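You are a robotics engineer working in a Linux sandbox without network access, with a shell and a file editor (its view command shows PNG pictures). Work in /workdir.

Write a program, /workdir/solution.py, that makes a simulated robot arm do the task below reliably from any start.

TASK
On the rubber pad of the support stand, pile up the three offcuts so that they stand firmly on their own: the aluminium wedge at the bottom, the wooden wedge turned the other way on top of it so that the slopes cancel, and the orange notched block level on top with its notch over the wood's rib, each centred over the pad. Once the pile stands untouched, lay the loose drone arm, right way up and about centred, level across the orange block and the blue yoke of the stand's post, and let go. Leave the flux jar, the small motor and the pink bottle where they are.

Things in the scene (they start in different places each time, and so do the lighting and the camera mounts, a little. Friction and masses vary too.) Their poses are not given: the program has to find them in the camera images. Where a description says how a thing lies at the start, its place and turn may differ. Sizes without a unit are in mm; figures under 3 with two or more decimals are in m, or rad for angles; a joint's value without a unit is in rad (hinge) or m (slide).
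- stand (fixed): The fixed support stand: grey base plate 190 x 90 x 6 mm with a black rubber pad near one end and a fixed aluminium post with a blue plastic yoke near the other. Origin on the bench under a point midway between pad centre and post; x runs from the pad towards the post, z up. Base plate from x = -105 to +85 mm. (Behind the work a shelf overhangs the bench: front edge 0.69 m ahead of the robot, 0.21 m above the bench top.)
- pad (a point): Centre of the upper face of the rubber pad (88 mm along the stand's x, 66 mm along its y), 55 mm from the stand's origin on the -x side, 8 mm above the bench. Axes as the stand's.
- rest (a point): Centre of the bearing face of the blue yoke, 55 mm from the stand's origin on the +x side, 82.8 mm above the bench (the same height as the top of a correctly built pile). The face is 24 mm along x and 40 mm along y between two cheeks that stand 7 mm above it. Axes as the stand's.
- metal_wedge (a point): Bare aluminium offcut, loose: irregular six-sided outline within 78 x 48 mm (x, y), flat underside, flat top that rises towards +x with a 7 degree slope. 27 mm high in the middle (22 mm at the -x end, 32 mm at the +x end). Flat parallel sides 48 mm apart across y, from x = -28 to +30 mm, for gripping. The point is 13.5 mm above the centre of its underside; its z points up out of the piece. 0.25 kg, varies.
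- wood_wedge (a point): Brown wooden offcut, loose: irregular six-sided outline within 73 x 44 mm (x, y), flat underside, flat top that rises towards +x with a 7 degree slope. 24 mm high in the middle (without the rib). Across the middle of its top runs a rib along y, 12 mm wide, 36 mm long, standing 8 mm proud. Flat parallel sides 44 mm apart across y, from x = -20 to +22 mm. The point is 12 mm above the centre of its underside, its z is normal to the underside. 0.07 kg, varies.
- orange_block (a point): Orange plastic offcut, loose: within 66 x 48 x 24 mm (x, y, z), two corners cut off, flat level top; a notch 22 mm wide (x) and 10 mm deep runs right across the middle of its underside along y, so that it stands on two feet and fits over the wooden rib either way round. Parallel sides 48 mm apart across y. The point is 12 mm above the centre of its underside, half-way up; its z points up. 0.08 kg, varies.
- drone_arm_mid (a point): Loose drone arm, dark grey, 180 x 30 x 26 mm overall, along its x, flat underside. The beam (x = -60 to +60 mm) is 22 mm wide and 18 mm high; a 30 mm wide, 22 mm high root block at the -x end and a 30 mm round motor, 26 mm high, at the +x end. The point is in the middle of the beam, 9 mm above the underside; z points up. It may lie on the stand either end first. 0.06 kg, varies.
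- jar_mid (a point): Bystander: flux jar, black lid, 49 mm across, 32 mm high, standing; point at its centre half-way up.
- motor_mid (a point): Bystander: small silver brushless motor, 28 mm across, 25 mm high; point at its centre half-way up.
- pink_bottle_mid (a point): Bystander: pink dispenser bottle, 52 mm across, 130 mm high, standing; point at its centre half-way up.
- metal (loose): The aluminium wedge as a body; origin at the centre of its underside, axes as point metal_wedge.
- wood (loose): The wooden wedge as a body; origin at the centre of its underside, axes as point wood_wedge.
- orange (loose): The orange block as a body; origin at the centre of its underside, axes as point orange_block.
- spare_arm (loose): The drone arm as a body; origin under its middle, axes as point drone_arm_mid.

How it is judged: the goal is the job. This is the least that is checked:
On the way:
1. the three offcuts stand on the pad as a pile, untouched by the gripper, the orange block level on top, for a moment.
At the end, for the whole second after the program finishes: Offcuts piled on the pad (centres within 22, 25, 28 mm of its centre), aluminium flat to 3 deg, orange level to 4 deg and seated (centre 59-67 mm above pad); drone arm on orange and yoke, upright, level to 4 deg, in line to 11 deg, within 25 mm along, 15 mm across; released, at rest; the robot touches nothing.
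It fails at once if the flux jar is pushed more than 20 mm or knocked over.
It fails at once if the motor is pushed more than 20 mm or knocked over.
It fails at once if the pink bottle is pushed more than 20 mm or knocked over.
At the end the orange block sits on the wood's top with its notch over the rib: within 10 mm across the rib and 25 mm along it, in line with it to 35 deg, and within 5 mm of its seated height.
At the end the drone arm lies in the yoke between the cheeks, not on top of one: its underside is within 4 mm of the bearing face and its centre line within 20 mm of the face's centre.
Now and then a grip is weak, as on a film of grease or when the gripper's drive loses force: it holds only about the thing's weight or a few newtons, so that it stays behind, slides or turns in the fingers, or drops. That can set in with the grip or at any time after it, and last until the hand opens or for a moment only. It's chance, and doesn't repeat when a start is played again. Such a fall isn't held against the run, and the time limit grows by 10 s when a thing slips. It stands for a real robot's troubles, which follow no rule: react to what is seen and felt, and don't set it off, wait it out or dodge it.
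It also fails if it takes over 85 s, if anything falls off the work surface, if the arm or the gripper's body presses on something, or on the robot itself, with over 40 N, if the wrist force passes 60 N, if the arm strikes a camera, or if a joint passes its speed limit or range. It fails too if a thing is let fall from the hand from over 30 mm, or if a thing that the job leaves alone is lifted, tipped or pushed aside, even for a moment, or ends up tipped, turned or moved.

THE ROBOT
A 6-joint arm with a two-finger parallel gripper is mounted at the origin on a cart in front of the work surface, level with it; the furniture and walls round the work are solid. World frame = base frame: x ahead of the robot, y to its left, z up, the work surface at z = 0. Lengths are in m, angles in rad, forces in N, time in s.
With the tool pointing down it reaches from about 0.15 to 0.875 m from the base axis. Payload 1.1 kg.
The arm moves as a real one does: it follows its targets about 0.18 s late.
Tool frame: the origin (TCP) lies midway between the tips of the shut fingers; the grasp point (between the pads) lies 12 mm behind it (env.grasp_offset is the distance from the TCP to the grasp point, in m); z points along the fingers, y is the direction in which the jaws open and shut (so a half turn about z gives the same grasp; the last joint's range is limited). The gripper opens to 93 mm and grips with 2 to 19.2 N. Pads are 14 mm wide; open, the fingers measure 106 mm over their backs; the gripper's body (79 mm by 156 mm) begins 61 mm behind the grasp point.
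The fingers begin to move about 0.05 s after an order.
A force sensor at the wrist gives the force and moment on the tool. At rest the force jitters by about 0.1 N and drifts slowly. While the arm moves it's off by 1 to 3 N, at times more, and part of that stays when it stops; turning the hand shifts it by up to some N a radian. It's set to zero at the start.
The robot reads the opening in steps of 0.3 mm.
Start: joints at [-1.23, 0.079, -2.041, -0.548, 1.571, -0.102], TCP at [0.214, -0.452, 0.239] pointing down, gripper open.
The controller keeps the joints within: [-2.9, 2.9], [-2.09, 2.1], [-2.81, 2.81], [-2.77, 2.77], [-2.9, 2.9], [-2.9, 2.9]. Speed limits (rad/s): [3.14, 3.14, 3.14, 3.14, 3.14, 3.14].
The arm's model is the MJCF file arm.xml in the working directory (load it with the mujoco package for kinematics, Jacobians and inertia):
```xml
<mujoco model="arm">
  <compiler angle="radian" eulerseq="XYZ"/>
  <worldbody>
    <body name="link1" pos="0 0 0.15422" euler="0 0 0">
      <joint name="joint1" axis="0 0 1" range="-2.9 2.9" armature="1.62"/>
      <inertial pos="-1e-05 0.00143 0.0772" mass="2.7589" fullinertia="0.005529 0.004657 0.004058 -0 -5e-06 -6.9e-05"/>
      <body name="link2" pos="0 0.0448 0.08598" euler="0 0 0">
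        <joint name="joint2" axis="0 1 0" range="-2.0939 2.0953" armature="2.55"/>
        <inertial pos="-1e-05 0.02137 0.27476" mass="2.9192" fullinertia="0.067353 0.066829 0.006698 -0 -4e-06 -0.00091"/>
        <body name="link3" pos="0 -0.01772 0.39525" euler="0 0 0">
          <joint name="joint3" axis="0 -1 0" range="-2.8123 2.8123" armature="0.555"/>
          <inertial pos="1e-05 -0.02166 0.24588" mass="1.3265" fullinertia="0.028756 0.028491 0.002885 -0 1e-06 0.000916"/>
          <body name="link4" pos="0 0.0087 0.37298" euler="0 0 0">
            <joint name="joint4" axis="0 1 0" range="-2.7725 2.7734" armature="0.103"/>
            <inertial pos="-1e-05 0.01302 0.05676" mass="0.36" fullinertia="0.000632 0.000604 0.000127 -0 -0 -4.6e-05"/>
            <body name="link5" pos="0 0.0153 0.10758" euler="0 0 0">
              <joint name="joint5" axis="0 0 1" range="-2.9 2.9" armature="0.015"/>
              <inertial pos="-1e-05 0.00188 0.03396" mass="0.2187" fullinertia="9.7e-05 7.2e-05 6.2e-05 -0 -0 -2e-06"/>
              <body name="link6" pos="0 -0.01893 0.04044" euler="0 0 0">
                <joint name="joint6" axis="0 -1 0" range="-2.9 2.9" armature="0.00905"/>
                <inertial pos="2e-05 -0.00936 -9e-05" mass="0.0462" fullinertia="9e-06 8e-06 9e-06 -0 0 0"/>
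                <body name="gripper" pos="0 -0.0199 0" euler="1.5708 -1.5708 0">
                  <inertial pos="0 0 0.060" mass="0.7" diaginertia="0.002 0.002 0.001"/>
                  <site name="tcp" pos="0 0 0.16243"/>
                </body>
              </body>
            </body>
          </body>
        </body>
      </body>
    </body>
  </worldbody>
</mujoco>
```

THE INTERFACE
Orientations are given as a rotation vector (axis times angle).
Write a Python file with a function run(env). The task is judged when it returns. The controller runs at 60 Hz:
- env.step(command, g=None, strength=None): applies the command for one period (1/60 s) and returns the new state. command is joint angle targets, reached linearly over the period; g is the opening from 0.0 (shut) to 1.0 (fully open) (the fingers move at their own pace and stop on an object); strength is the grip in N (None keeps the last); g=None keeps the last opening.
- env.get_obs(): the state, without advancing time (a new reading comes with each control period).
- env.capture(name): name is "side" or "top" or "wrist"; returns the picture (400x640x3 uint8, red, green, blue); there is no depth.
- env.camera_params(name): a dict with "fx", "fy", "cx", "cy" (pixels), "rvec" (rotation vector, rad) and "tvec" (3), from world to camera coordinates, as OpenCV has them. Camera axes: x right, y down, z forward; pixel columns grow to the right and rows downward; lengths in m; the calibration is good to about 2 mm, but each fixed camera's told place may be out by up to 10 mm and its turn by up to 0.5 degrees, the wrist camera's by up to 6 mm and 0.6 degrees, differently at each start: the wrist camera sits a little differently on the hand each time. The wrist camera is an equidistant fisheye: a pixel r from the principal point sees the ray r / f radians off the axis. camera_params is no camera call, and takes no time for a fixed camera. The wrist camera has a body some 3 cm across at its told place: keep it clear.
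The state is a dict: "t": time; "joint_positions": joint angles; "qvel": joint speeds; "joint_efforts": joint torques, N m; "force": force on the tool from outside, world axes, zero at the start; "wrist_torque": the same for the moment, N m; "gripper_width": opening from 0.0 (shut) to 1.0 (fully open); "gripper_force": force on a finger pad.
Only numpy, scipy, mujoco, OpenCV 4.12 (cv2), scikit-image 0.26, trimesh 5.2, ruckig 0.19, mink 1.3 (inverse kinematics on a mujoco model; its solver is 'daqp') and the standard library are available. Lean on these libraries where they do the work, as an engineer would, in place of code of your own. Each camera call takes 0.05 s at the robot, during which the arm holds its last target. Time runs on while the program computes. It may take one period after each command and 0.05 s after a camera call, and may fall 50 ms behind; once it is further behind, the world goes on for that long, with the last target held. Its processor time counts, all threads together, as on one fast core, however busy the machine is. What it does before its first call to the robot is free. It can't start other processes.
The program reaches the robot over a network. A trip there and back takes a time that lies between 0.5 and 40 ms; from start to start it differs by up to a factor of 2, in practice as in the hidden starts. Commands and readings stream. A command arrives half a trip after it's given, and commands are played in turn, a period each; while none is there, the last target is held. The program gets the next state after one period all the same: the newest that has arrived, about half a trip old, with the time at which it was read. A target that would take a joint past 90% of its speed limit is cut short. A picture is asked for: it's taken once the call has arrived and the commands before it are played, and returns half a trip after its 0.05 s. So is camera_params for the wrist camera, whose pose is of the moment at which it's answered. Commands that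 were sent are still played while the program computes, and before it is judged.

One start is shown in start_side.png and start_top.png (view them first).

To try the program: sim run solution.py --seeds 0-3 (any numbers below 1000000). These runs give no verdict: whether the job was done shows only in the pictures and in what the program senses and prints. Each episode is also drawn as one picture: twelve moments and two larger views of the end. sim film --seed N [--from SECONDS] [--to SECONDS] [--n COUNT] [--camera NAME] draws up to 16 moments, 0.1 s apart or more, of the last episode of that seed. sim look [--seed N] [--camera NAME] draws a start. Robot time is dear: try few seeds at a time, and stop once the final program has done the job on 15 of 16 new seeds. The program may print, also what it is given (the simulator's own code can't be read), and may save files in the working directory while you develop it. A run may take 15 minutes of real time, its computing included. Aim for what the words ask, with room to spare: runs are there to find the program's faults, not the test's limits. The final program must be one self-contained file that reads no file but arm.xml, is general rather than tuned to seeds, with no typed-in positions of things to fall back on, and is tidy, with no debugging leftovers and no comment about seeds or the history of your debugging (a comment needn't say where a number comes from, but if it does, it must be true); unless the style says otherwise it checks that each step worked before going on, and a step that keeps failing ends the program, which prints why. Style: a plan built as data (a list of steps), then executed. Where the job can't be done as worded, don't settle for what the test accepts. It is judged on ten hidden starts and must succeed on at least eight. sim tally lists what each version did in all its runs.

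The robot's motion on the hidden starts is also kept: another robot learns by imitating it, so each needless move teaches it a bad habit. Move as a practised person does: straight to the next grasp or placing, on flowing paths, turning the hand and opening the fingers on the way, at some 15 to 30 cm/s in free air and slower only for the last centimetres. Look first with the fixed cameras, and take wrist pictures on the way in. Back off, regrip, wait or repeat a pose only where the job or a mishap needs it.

View /workdir/start_side.png

View /workdir/start_top.png

```bash
cd /workdir; ls -la; sim --help; sim run --help; sim look --help; sim film --help; nproc; cat arm.xml | head -5
```

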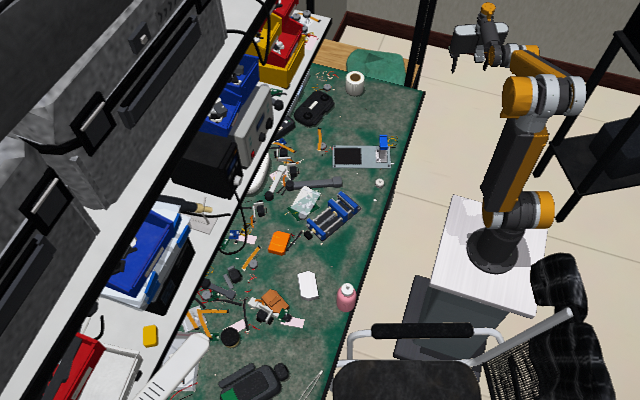

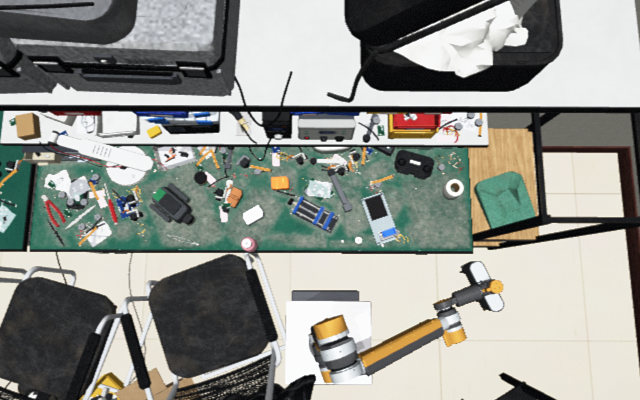

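```text
total 832
drwxr-xr-x  3 agent agent   4096 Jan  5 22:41 .
drwxr-xr-x 23 root  root    4096 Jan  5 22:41 ..
-rw-r--r--  1 agent agent   2072 Jan  1  1970 arm.xml
drwxr-xr-x  2 agent agent   4096 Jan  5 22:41 pics
-rw-r--r--  1 agent agent 420233 Jan  1  1970 start_side.png
-rw-r--r--  1 agent agent 411576 Jan  1  1970 start_top.png
usage: sim [-h] {run,look,film,tally} ...

positional arguments:
  {run,look,film,tally}

options:
  -h, --help            show this help message and exit
usage: sim run [-h] [--seeds SEEDS] [--film] program

positional arguments:
  program

options:
  -h, --help     show this help message and exit
  --seeds SEEDS
  --film
usage: sim look [-h] [--seed SEED] [--camera CAMERA]

options:
  -h, --help       show this help message and exit
  --seed SEED
  --camera CAMERA
usage: sim film [-h] [--seed SEED] [--from START] [--to STOP] [--n N]
                [--camera CAMERA]

options:
  -h, --help       show this help message and exit
  --seed SEED
  --from START
  --to STOP
  --n N
  --camera CAMERA
4
<mujoco model="arm">
  <compiler angle="radian" eulerseq="XYZ"/>
  <worldbody>
    <body name="link1" pos="0 0 0.15422" euler="0 0 0">
      <joint name="joint1" axis="0 0 1" range="-2.9 2.9" armature="1.62"/>
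```

```bash
cd /workdir; for s in 0 1 2; do sim look --seed $s; done; sim look --seed 0 --camera wrist; ls pics; sim tally; python -c "import cv2,sys;print(sys.version)"; python -c "import matplotlib"
```

```text
picture: /workdir/pics/look_1.png
picture: /workdir/pics/look_2.png
picture: /workdir/pics/look_3.png
picture: /workdir/pics/look_4.png
look_1.png
look_2.png
look_3.png
look_4.png
no runs yet
3.13.15 (main, Aug  5 2026, 12:25:43) [GCC 15.3.0]
Traceback (most recent call last):
  File "<string>", line 1, in <module>
    import matplotlib
ModuleNotFoundError: No module named 'matplotlib'
```

View /workdir/pics/look_1.png

View /workdir/pics/look_2.png

View /workdir/pics/look_3.png

View /workdir/pics/look_4.png

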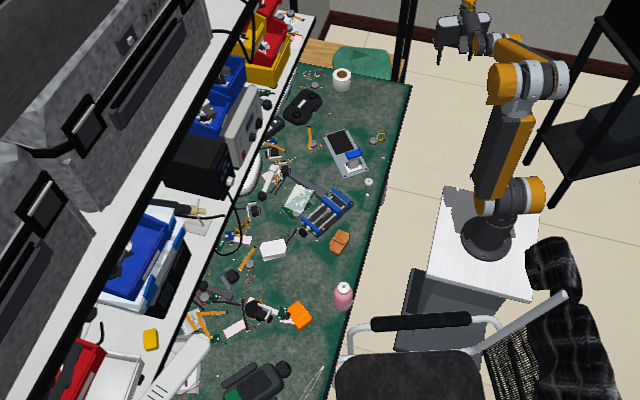

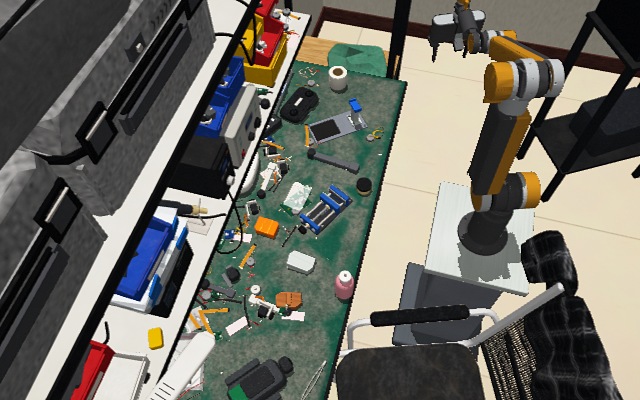

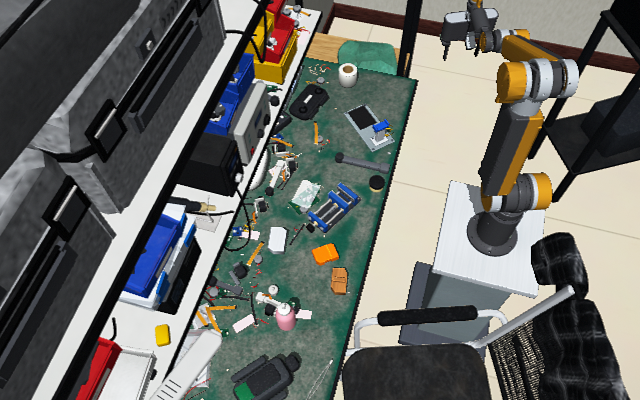

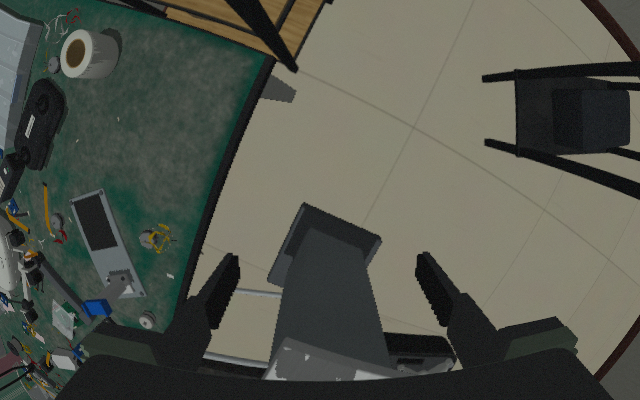

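```bash
cd /workdir; mkdir -p data dev; cat > dev/grab.py <<'E'
import numpy as np, pickle, time, os
def run(env):
    d={'obs':env.get_obs()}
    for n in ('side','top','wrist'):
        d[n]=(env.capture(n),env.camera_params(n))
    k=len([f for f in os.listdir('data') if f.startswith('start')])
    fn='data/start_%d.pkl'%(int(d['side'][0].astype(np.int64).sum())%1000000)
    pickle.dump(d,open(fn,'wb'))
    print(fn, d['obs'], env.grasp_offset, [d[n][1] for n in ('side','top','wrist')], [a for a in dir(env) if a[0]!='_'])
E
time sim run dev/grab.py --seeds 0-1; ls data pics
```

```text
seed 0: ran (1.55 s)
  peaks (forces smoothed over 0.04 s; joint_speed as a share of its limit): {'wrist_N': 0.02, 'joint_speed': 0.0}
  printed:
    data/start_340814.pkl {'t': 0.0, 'joint_positions': array([-1.23030107,  0.07925232, -2.0416987 , -0.54762244,  1.57080229,
           -0.10230253]), 'qvel': array([ 5.18584371e-04,  4.91560179e-05, -6.80556296e-04, -7.97370078e-05,
           -5.98392085e-04, -2.15687178e-05]), 'joint_efforts': array([ 8.44126558e-03, -9.88950121e+00,  8.50376345e+00, -1.66940752e+00,
           -4.05452996e-03,  4.02240919e-03]), 'force': array([0., 0., 0.]), 'wrist_torque': array([-3.71193880e-05, -5.22281648e-04,  3.15933600e-04]), 'gripper_force': 0.0, 'gripper_width': 0.9988079896907216} 0.0115 [{'fx': 536.604446544671, 'fy': 536.604446544671, 'cx': 322.2573040183297, 'cy': 193.60890266952194, 'rvec': array([ 0.41666732, -2.91494599,  0.83123647]), 'tvec': array([0.48137516, 0.12326723, 1.60099564])}, {'fx': 453.33524118246896, 'fy': 453.33524118246896, 'cx': 316.9670340946265, 'cy': 204.60906964006955, 'rvec': array([ 2.13734583, -2.13757034,  0.17566481]), 'tvec': array([0.06444123, 0.52152604, 1.65524915])}, {'fx': 309.70691628693146, 'fy': 309.70691628693146, 'cx': 324.9121152013383, 'cy': 197.71572884234217, 'rvec': array([-0.66890805,  2.9709799 ,  0.43984403]), 'tvec': array([-0.00065468,  0.44021416,  0.52922282])}] ['IKError', 'camera_params',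 'capture', 'get_obs', 'grasp_offset', 'step']
seed 1: ran (1.52 s)
  peaks (forces smoothed over 0.04 s; joint_speed as a share of its limit): {'wrist_N': 0.02, 'joint_speed': 0.0}
  printed:
    data/start_95764.pkl {'t': 0.0, 'joint_positions': array([-1.23029977,  0.07925351, -2.04170051, -0.54762373,  1.57080266,
           -0.1022991 ]), 'qvel': array([ 1.60875581e-05,  4.03381226e-04, -5.73382389e-04,  1.92446345e-04,
            7.99899694e-04,  6.12466864e-04]), 'joint_efforts': array([ 1.06571508e-02, -9.90290066e+00,  8.50882087e+00, -1.66789002e+00,
            7.23712778e-03,  9.45072186e-03]), 'force': array([0., 0., 0.]), 'wrist_torque': array([0.00605354, 0.00403546, 0.00228104]), 'gripper_force': 0.0, 'gripper_width': 0.9988079896907216} 0.0115 [{'fx': 536.604446544671, 'fy': 536.604446544671, 'cx': 322.2573040183297, 'cy': 193.60890266952194, 'rvec': array([ 0.38575447, -2.92861662,  0.83007367]), 'tvec': array([0.47970724, 0.12173006, 1.62792682])}, {'fx': 453.33524118246896, 'fy': 453.33524118246896, 'cx': 316.9670340946265, 'cy': 204.60906964006955, 'rvec': array([ 2.12675728, -2.16765617,  0.15465217]), 'tvec': array([0.06392424, 0.48239536, 1.6580922 ])}, {'fx': 309.70691628693146, 'fy': 309.70691628693146, 'cx': 324.9121152013383, 'cy': 197.71572884234217, 'rvec': array([-0.66890786,  2.97097999,  0.43984323]), 'tvec': array([-0.00064935,  0.44021484,  0.52922351])}] ['IKError', 'camera_params', 'capture', 'get_obs', 'grasp_offset', 'step']
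2 run
data:
start_340814.pkl
start_95764.pkl

pics:
look_1.png
look_2.png
look_3.png
look_4.png

real	0m5.846s
user	0m0.042s
sys	0m0.021s
```

```bash
cd /workdir; rm data/*; cat > dev/grab.py <<'E'
import numpy as np, pickle
def run(env):
    d={'obs':env.get_obs()}
    for n in ('side','top','wrist'):
        d[n]=(env.capture(n),env.camera_params(n))
    fn='data/tmp_%d.pkl'%(int(d['side'][0].astype(np.int64).sum())%10000000)
    pickle.dump(d,open(fn,'wb'))
    print(fn)
E
sim run dev/grab.py --seeds 0-23 > dev/log.txt; python - <<'E'
import re,os
t=open('dev/log.txt').read()
for s,f in re.findall(r'seed (\d+):.*?(data/tmp_\d+.pkl)',t,re.S): os.rename(f,f'data/start_{s}.pkl')
E
ls data
cat > dev/ortho.py <<'E'
import numpy as np,cv2,pickle,sys
def ortho(img,p,z=0.02,res=0.001,x0=0.28,x1=0.75,y0=-0.45,y1=0.55):
    X,Y=np.meshgrid(np.arange(x1,x0,-res),np.arange(y1,y0,-res),indexing='ij')
    P=np.stack([X,Y,X*0+z],-1)@cv2.Rodrigues(p['rvec'])[0].T+p['tvec']
    return cv2.remap(img,(P[...,0]/P[...,2]*p['fx']+p['cx']).astype('f4'),(P[...,1]/P[...,2]*p['fy']+p['cy']).astype('f4'),cv2.INTER_CUBIC)
if __name__=='__main__':
    rows=[]
    for s in sys.argv[1:]:
        d=pickle.load(open(f'data/start_{s}.pkl','rb'))
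        rows.append(np.hstack([ortho(*d['top']),ortho(*d['side'])]))
        for n in('top','side','wrist'):
            p=d[n][1];R=cv2.Rodrigues(p['rvec'])[0];print(n,-R.T@p['tvec'])
    cv2.imwrite('pics/o.png',np.vstack(rows)[...,::-1])
E
python dev/ortho.py 0 1 2
```

View /workdir/pics/o.png

```text
start_0.pkl
start_1.pkl
start_10.pkl
start_11.pkl
start_12.pkl
start_13.pkl
start_14.pkl
start_15.pkl
start_16.pkl
start_17.pkl
start_18.pkl
start_19.pkl
start_2.pkl
start_20.pkl
start_21.pkl
start_22.pkl
start_23.pkl
start_3.pkl
start_4.pkl
start_5.pkl
start_6.pkl
start_7.pkl
start_8.pkl
start_9.pkl
top [0.24700278 0.06707284 1.71769691]
side [0.24801917 0.84439384 1.42674084]
wrist [ 0.24582479 -0.51946473  0.37893574]
top [0.24183191 0.05789218 1.71003718]
side [0.26571307 0.84896964 1.4504241 ]
wrist [ 0.2458299  -0.51946304  0.37893648]
top [0.2316104  0.04845469 1.74337515]
side [0.27189875 0.84638118 1.44621865]
wrist [ 0.24583167 -0.51945837  0.37893862]
```

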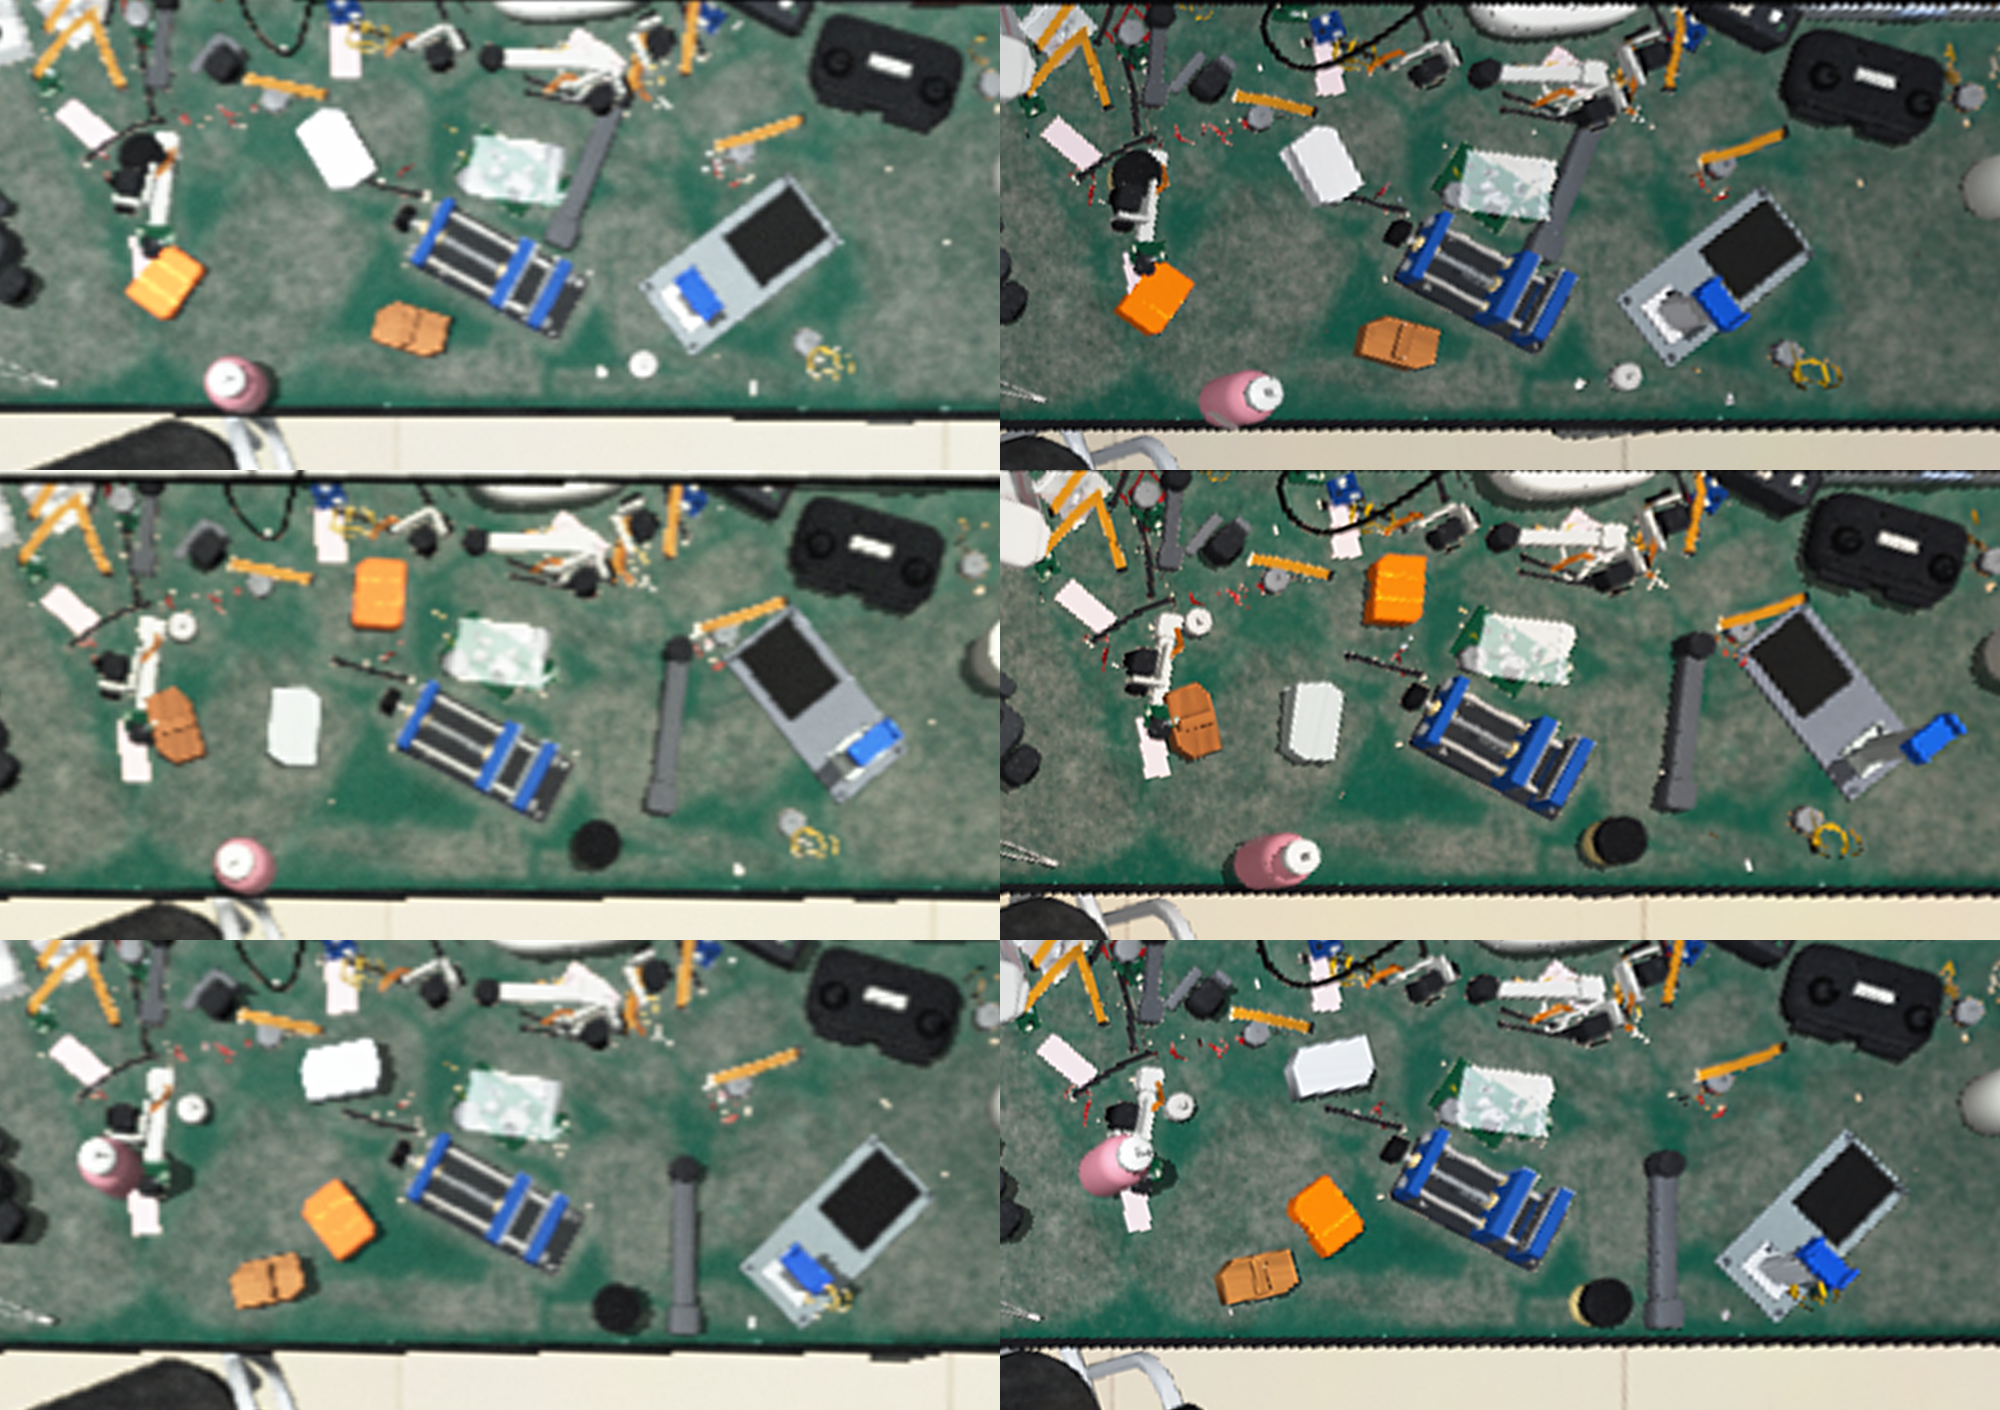

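```bash
cd /workdir; python - <<'E'
import sys;sys.path.insert(0,'dev')
from ortho import *
ims=[]
for s in range(3,24):
    d=pickle.load(open(f'data/start_{s}.pkl','rb'))
    im=ortho(*d['top'],res=0.0015,x0=0.31,y1=0.53,y0=-0.45); cv2.putText(im,str(s),(5,280),0,1,(255,0,0),2);ims.append(im)
cv2.imwrite('pics/o.png',np.vstack([np.hstack(ims[i:i+3]) for i in range(0,21,3)])[...,::-1])
import mujoco
m=mujoco.MjModel.from_xml_path('arm.xml');D=mujoco.MjData(m)
for s in range(3):
    d=pickle.load(open(f'data/start_{s}.pkl','rb'))
    D.qpos[:]=d['obs']['joint_positions'];mujoco.mj_kinematics(m,D)
    Rt=D.site_xmat[0].reshape(3,3);pt=D.site_xpos[0]
    p=d['wrist'][1];R=cv2.Rodrigues(p['rvec'])[0];c=-R.T@p['tvec']
    np.set_printoptions(precision=4,suppress=True)
    print(Rt,pt,'\n',Rt.T@R.T,Rt.T@(c-pt))
print(D.xpos)
E
```

View /workdir/pics/o.png

```text
[[ 0.4285 -0.9036 -0.0008]
 [-0.9036 -0.4285  0.0024]
 [-0.0025 -0.0003 -1.    ]] [ 0.214  -0.4512  0.2376] 
 [[ 0.0002 -0.9578 -0.2874]
 [ 1.     -0.      0.0006]
 [-0.0006 -0.2874  0.9578]] [ 0.075   0.0005 -0.1416]
[[ 0.4285 -0.9036 -0.0008]
 [-0.9036 -0.4285  0.0024]
 [-0.0025 -0.0003 -1.    ]] [ 0.214  -0.4512  0.2376] 
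 [[ 0.0002 -0.9578 -0.2874]
 [ 1.     -0.      0.0006]
 [-0.0006 -0.2874  0.9578]] [ 0.075   0.0005 -0.1416]
[[ 0.4285 -0.9036 -0.0008]
 [-0.9036 -0.4285  0.0024]
 [-0.0025 -0.0003 -1.    ]] [ 0.214  -0.4512  0.2376] 
 [[ 0.0002 -0.9578 -0.2874]
 [ 1.     -0.      0.0006]
 [-0.0006 -0.2874  0.9578]] [ 0.075   0.0005 -0.1416]
[[ 0.      0.      0.    ]
 [ 0.      0.      0.1542]
 [ 0.0422  0.015   0.2402]
 [ 0.036  -0.0205  0.6342]
 [ 0.1504 -0.3172  0.4392]
 [ 0.2007 -0.4135  0.4389]
 [ 0.2142 -0.4516  0.4199]
 [ 0.2142 -0.4516  0.4   ]]
```

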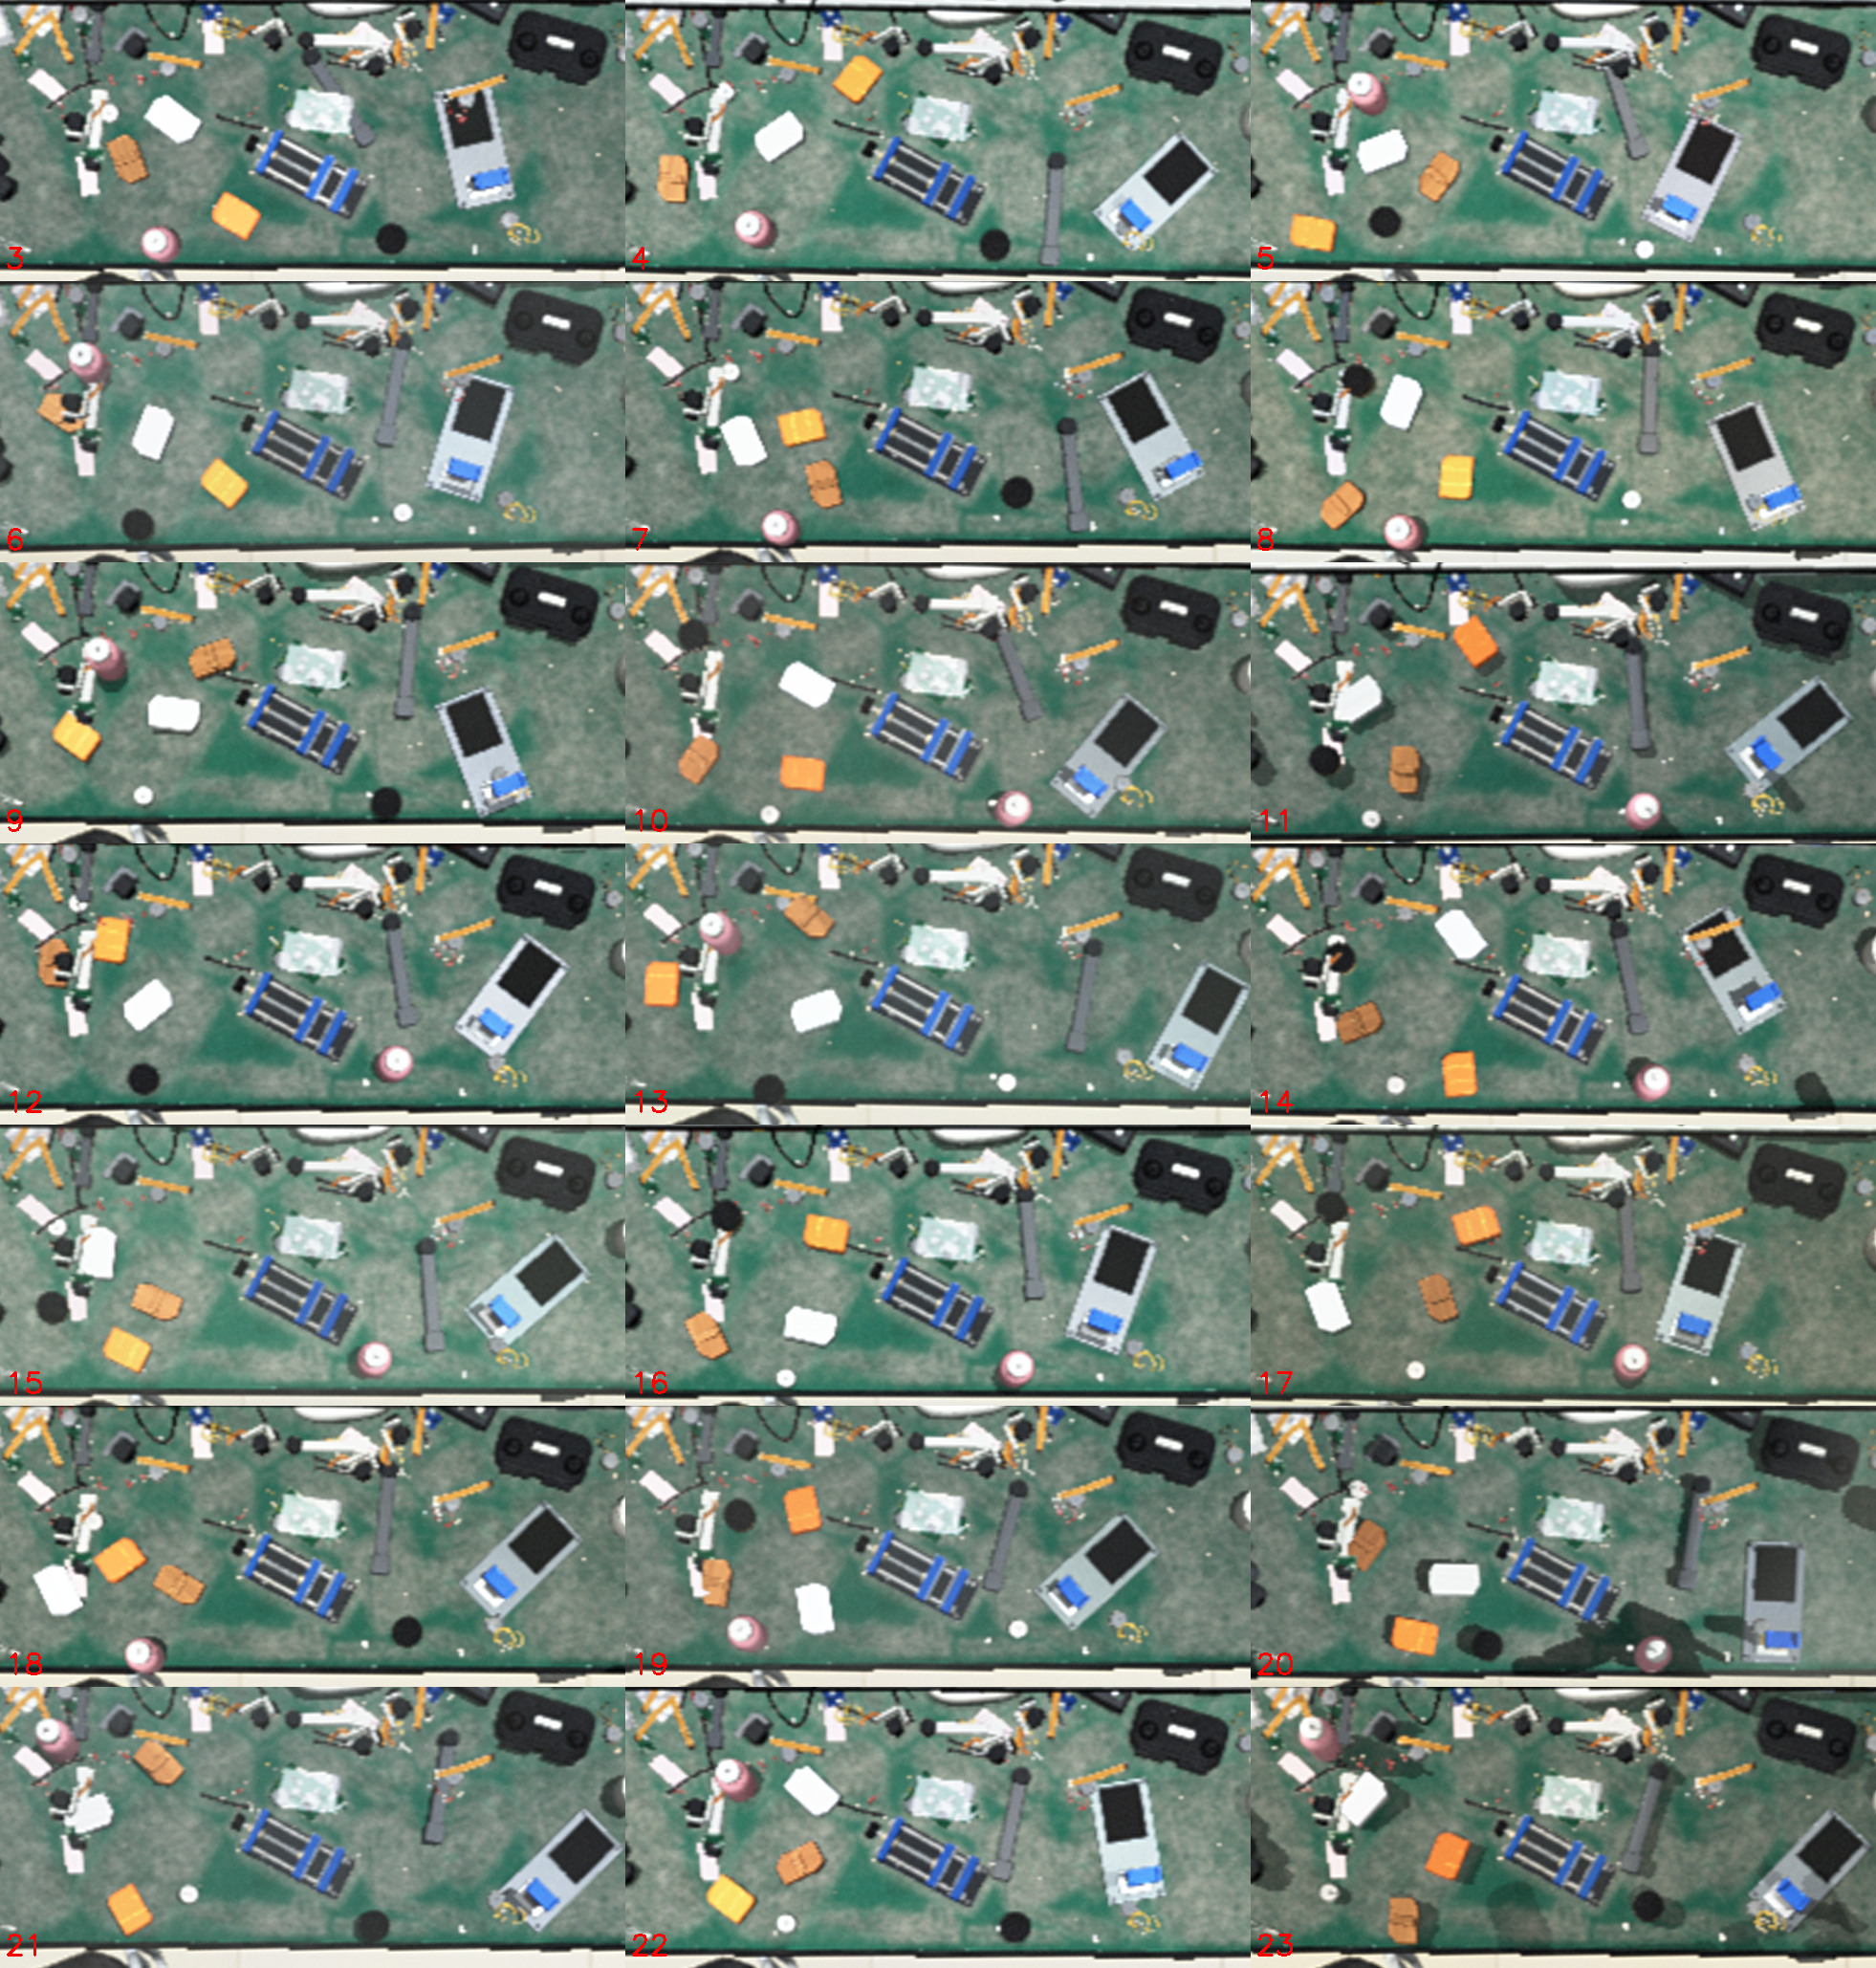

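```bash
cd /workdir; cat > dev/survey.py <<'E'
import numpy as np, pickle, mujoco, time
from scipy.spatial.transform import Rotation as Ro
m=mujoco.MjModel.from_xml_path('arm.xml');D=mujoco.MjData(m)
def fk(q):
    D.qpos[:]=q;mujoco.mj_kinematics(m,D);mujoco.mj_comPos(m,D);return D.site_xpos[0].copy(),D.site_xmat[0].reshape(3,3).copy()
def ik(x,q):
    c,s=np.cos(x[3]),np.sin(x[3]);R=np.array([[c,s,0],[s,-c,0],[0,0,-1]]);J=np.zeros((6,6))
    for i in range(4):
        p,r=fk(q);mujoco.mj_jacSite(m,D,J[:3],J[3:],0)
        q=q+np.linalg.solve(J,np.r_[x[:3]-p,Ro.from_matrix(R@r.T).as_rotvec()])
    return q
def run(env):
    o=env.get_obs();q=o['joint_positions'];p,R=fk(q);x=np.r_[p,np.arctan2(R[1,0],R[0,0])]
    log=[];pics=[]
    def step(g=None):
        o=env.step(q,g);log.append((q.copy(),o))
    def snap(tag):
        o0=env.get_obs();im=env.capture('wrist');o1=env.get_obs();cp=env.camera_params('wrist') if tag!='mv' else None;pics.append(dict(tag=tag,im=im,o0=o0,o1=o1,cp=cp,o2=env.get_obs(),k=len(log)))
    def go(y,tag=None,at=(),g=None):
        nonlocal x,q
        y=np.array(y,float);T=max(.5,np.linalg.norm(y[:3]-x[:3])/.2,abs(y[3]-x[3])/1.3);n=int(T*60)
        for i in range(1,n+1):
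            s=i/n;s=s**3*(10-15*s+6*s*s);q=ik(x+(y-x)*s,q);step(g)
            if i in [int(a*n) for a in at]: snap('mv')
        x=y
        if tag:
            for i in range(28):step()
            snap(tag)
    snap('start')
    go([.47,-.25,.2,-.5],'stand');go([.53,-.25,.12,-.3],'stand');go([.5,-.24,.15,-1.8],'stand');go([.5,-.24,.15,-3],'stand');go([.5,-.24,.15,1.2],'stand',at=(.3,.5))
    go([.55,-.1,.12,1.5],'arm');go([.55,-.1,.12,0],'arm');go([.55,-.1,.12,-1.5],'arm')
    go([.57,.215,.12,-1.5],at=(.2,.4,.7,.85))
    for tag,(a,b),ys in (('orange',(.575,.215),(-1.6,0,1.5,3)),('metal',(.436,.24),(3,1.5,0,-1.5)),('wood',(.42,.404),(-1.5,0,1.5,3))):
        go([a,b,.12,ys[0]],tag)
        for yw in ys: go([a,b,.055,yw],tag)
    go([a,b,.15,3],'g7',g=.7);go([a,b,.15,3],'g5',g=.5);go([a,b,.15,3],'g25',g=.25);go([a,b,.15,3],'g0',g=0)
    pickle.dump((log,pics),open('data/survey.pkl','wb'))
E
sim run dev/survey.py --seeds 16; python - <<'E'
import pickle,cv2,numpy as np
log,pics=pickle.load(open('data/survey.pkl','rb'))
for i,p in enumerate(pics):print(i,p['tag'],*[round(p[k]['t'],4) for k in('o0','o1','o2')],[round(l[1]['t'],4) for l in log[p['k']:p['k']+4]])
ims=[p['im'].copy() for p in pics]
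for i,im in enumerate(ims):cv2.putText(im,str(i),(5,390),0,1,(255,0,0),2)
sel=[1,2,3,6,9,13,16,17,21,22,26,27,30,32,33]
cv2.imwrite('pics/o.png',np.vstack([np.hstack([ims[j] for j in sel[i:i+3]]) for i in range(0,15,3)])[...,::-1])
E
```

View /workdir/pics/o.png

```text
seed 16: ran (45.03 s, 0.11 s of it while the program computed)
  peaks (forces smoothed over 0.04 s; joint_speed as a share of its limit): {'wrist_N': 1.15, 'joint_speed': 0.76}
seed 16 drawn, picture: /workdir/pics/film_27_16.png
1 run
0 start 0.0 0.0583 0.0833 [0.1, 0.1167, 0.1333, 0.15]
1 stand 2.1833 2.25 2.275 [2.2917, 2.3083, 2.325, 2.3417]
2 stand 3.2417 3.3083 3.325 [3.3417, 3.3583, 3.375, 3.3917]
3 stand 4.9417 5.0167 5.0333 [5.05, 5.0667, 5.0833, 5.1]
4 stand 6.4167 6.4833 6.5083 [6.525, 6.5417, 6.5583, 6.575]
5 mv 7.4583 7.525 7.525 [7.5417, 7.5583, 7.575, 7.5917]
6 mv 8.175 8.25 8.25 [8.2667, 8.2833, 8.3, 8.3167]
7 stand 10.3333 10.4 10.4167 [10.4333, 10.45, 10.4667, 10.4833]
8 arm 11.6333 11.7083 11.725 [11.7417, 11.7583, 11.775, 11.7917]
9 arm 13.3417 13.4083 13.4333 [13.45, 13.4667, 13.4833, 13.5]
10 arm 15.05 15.1167 15.1417 [15.1583, 15.175, 15.1917, 15.2083]
11 mv 15.4417 15.5083 15.5083 [15.525, 15.5417, 15.5583, 15.575]
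12 mv 15.825 15.8917 15.8917 [15.9083, 15.925, 15.9417, 15.9583]
13 mv 16.3583 16.4333 16.4333 [16.45, 16.4667, 16.4833, 16.5]
14 mv 16.6667 16.7333 16.7333 [16.75, 16.7667, 16.7833, 16.8]
15 orange 17.95 18.0167 18.0417 [18.0583, 18.075, 18.0917, 18.1083]
16 orange 19.0083 19.075 19.1 [19.1167, 19.1333, 19.15, 19.1667]
17 orange 20.7833 20.85 20.8667 [20.8833, 20.9, 20.9167, 20.9333]
18 orange 22.4833 22.5583 22.575 [22.5917, 22.6083, 22.625, 22.6417]
19 orange 24.1917 24.2583 24.2833 [24.3, 24.3167, 24.3333, 24.35]
20 metal 25.5167 25.5833 25.6083 [25.625, 25.6417, 25.6583, 25.675]
21 metal 26.575 26.6417 26.6583 [26.675, 26.6917, 26.7083, 26.725]
22 metal 28.275 28.35 28.3667 [28.3833, 28.4, 28.4167, 28.4333]
23 metal 29.9833 30.05 30.075 [30.0917, 30.1083, 30.125, 30.1417]
24 metal 31.6917 31.7583 31.7833 [31.8, 31.8167, 31.8333, 31.85]
25 wood 33.1333 33.2 33.2167 [33.2333, 33.25, 33.2667, 33.2833]
26 wood 34.1833 34.2583 34.275 [34.2917, 34.3083, 34.325, 34.3417]
27 wood 35.8917 35.9667 35.9833 [36.0, 36.0167, 36.0333, 36.05]
28 wood 37.6 37.6667 37.6917 [37.7083, 37.725, 37.7417, 37.7583]
29 wood 39.3083 39.375 39.3917 [39.4083, 39.425, 39.4417, 39.4583]
30 g7 40.3583 40.4333 40.45 [40.4667, 40.4833, 40.5, 40.5167]
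31 g5 41.4167 41.4917 41.5083 [41.525, 41.5417, 41.5583, 41.575]
32 g25 42.475 42.5417 42.5667 [42.5833, 42.6, 42.6167, 42.6333]
33 g0 43.5333 43.6 43.6167 []
```

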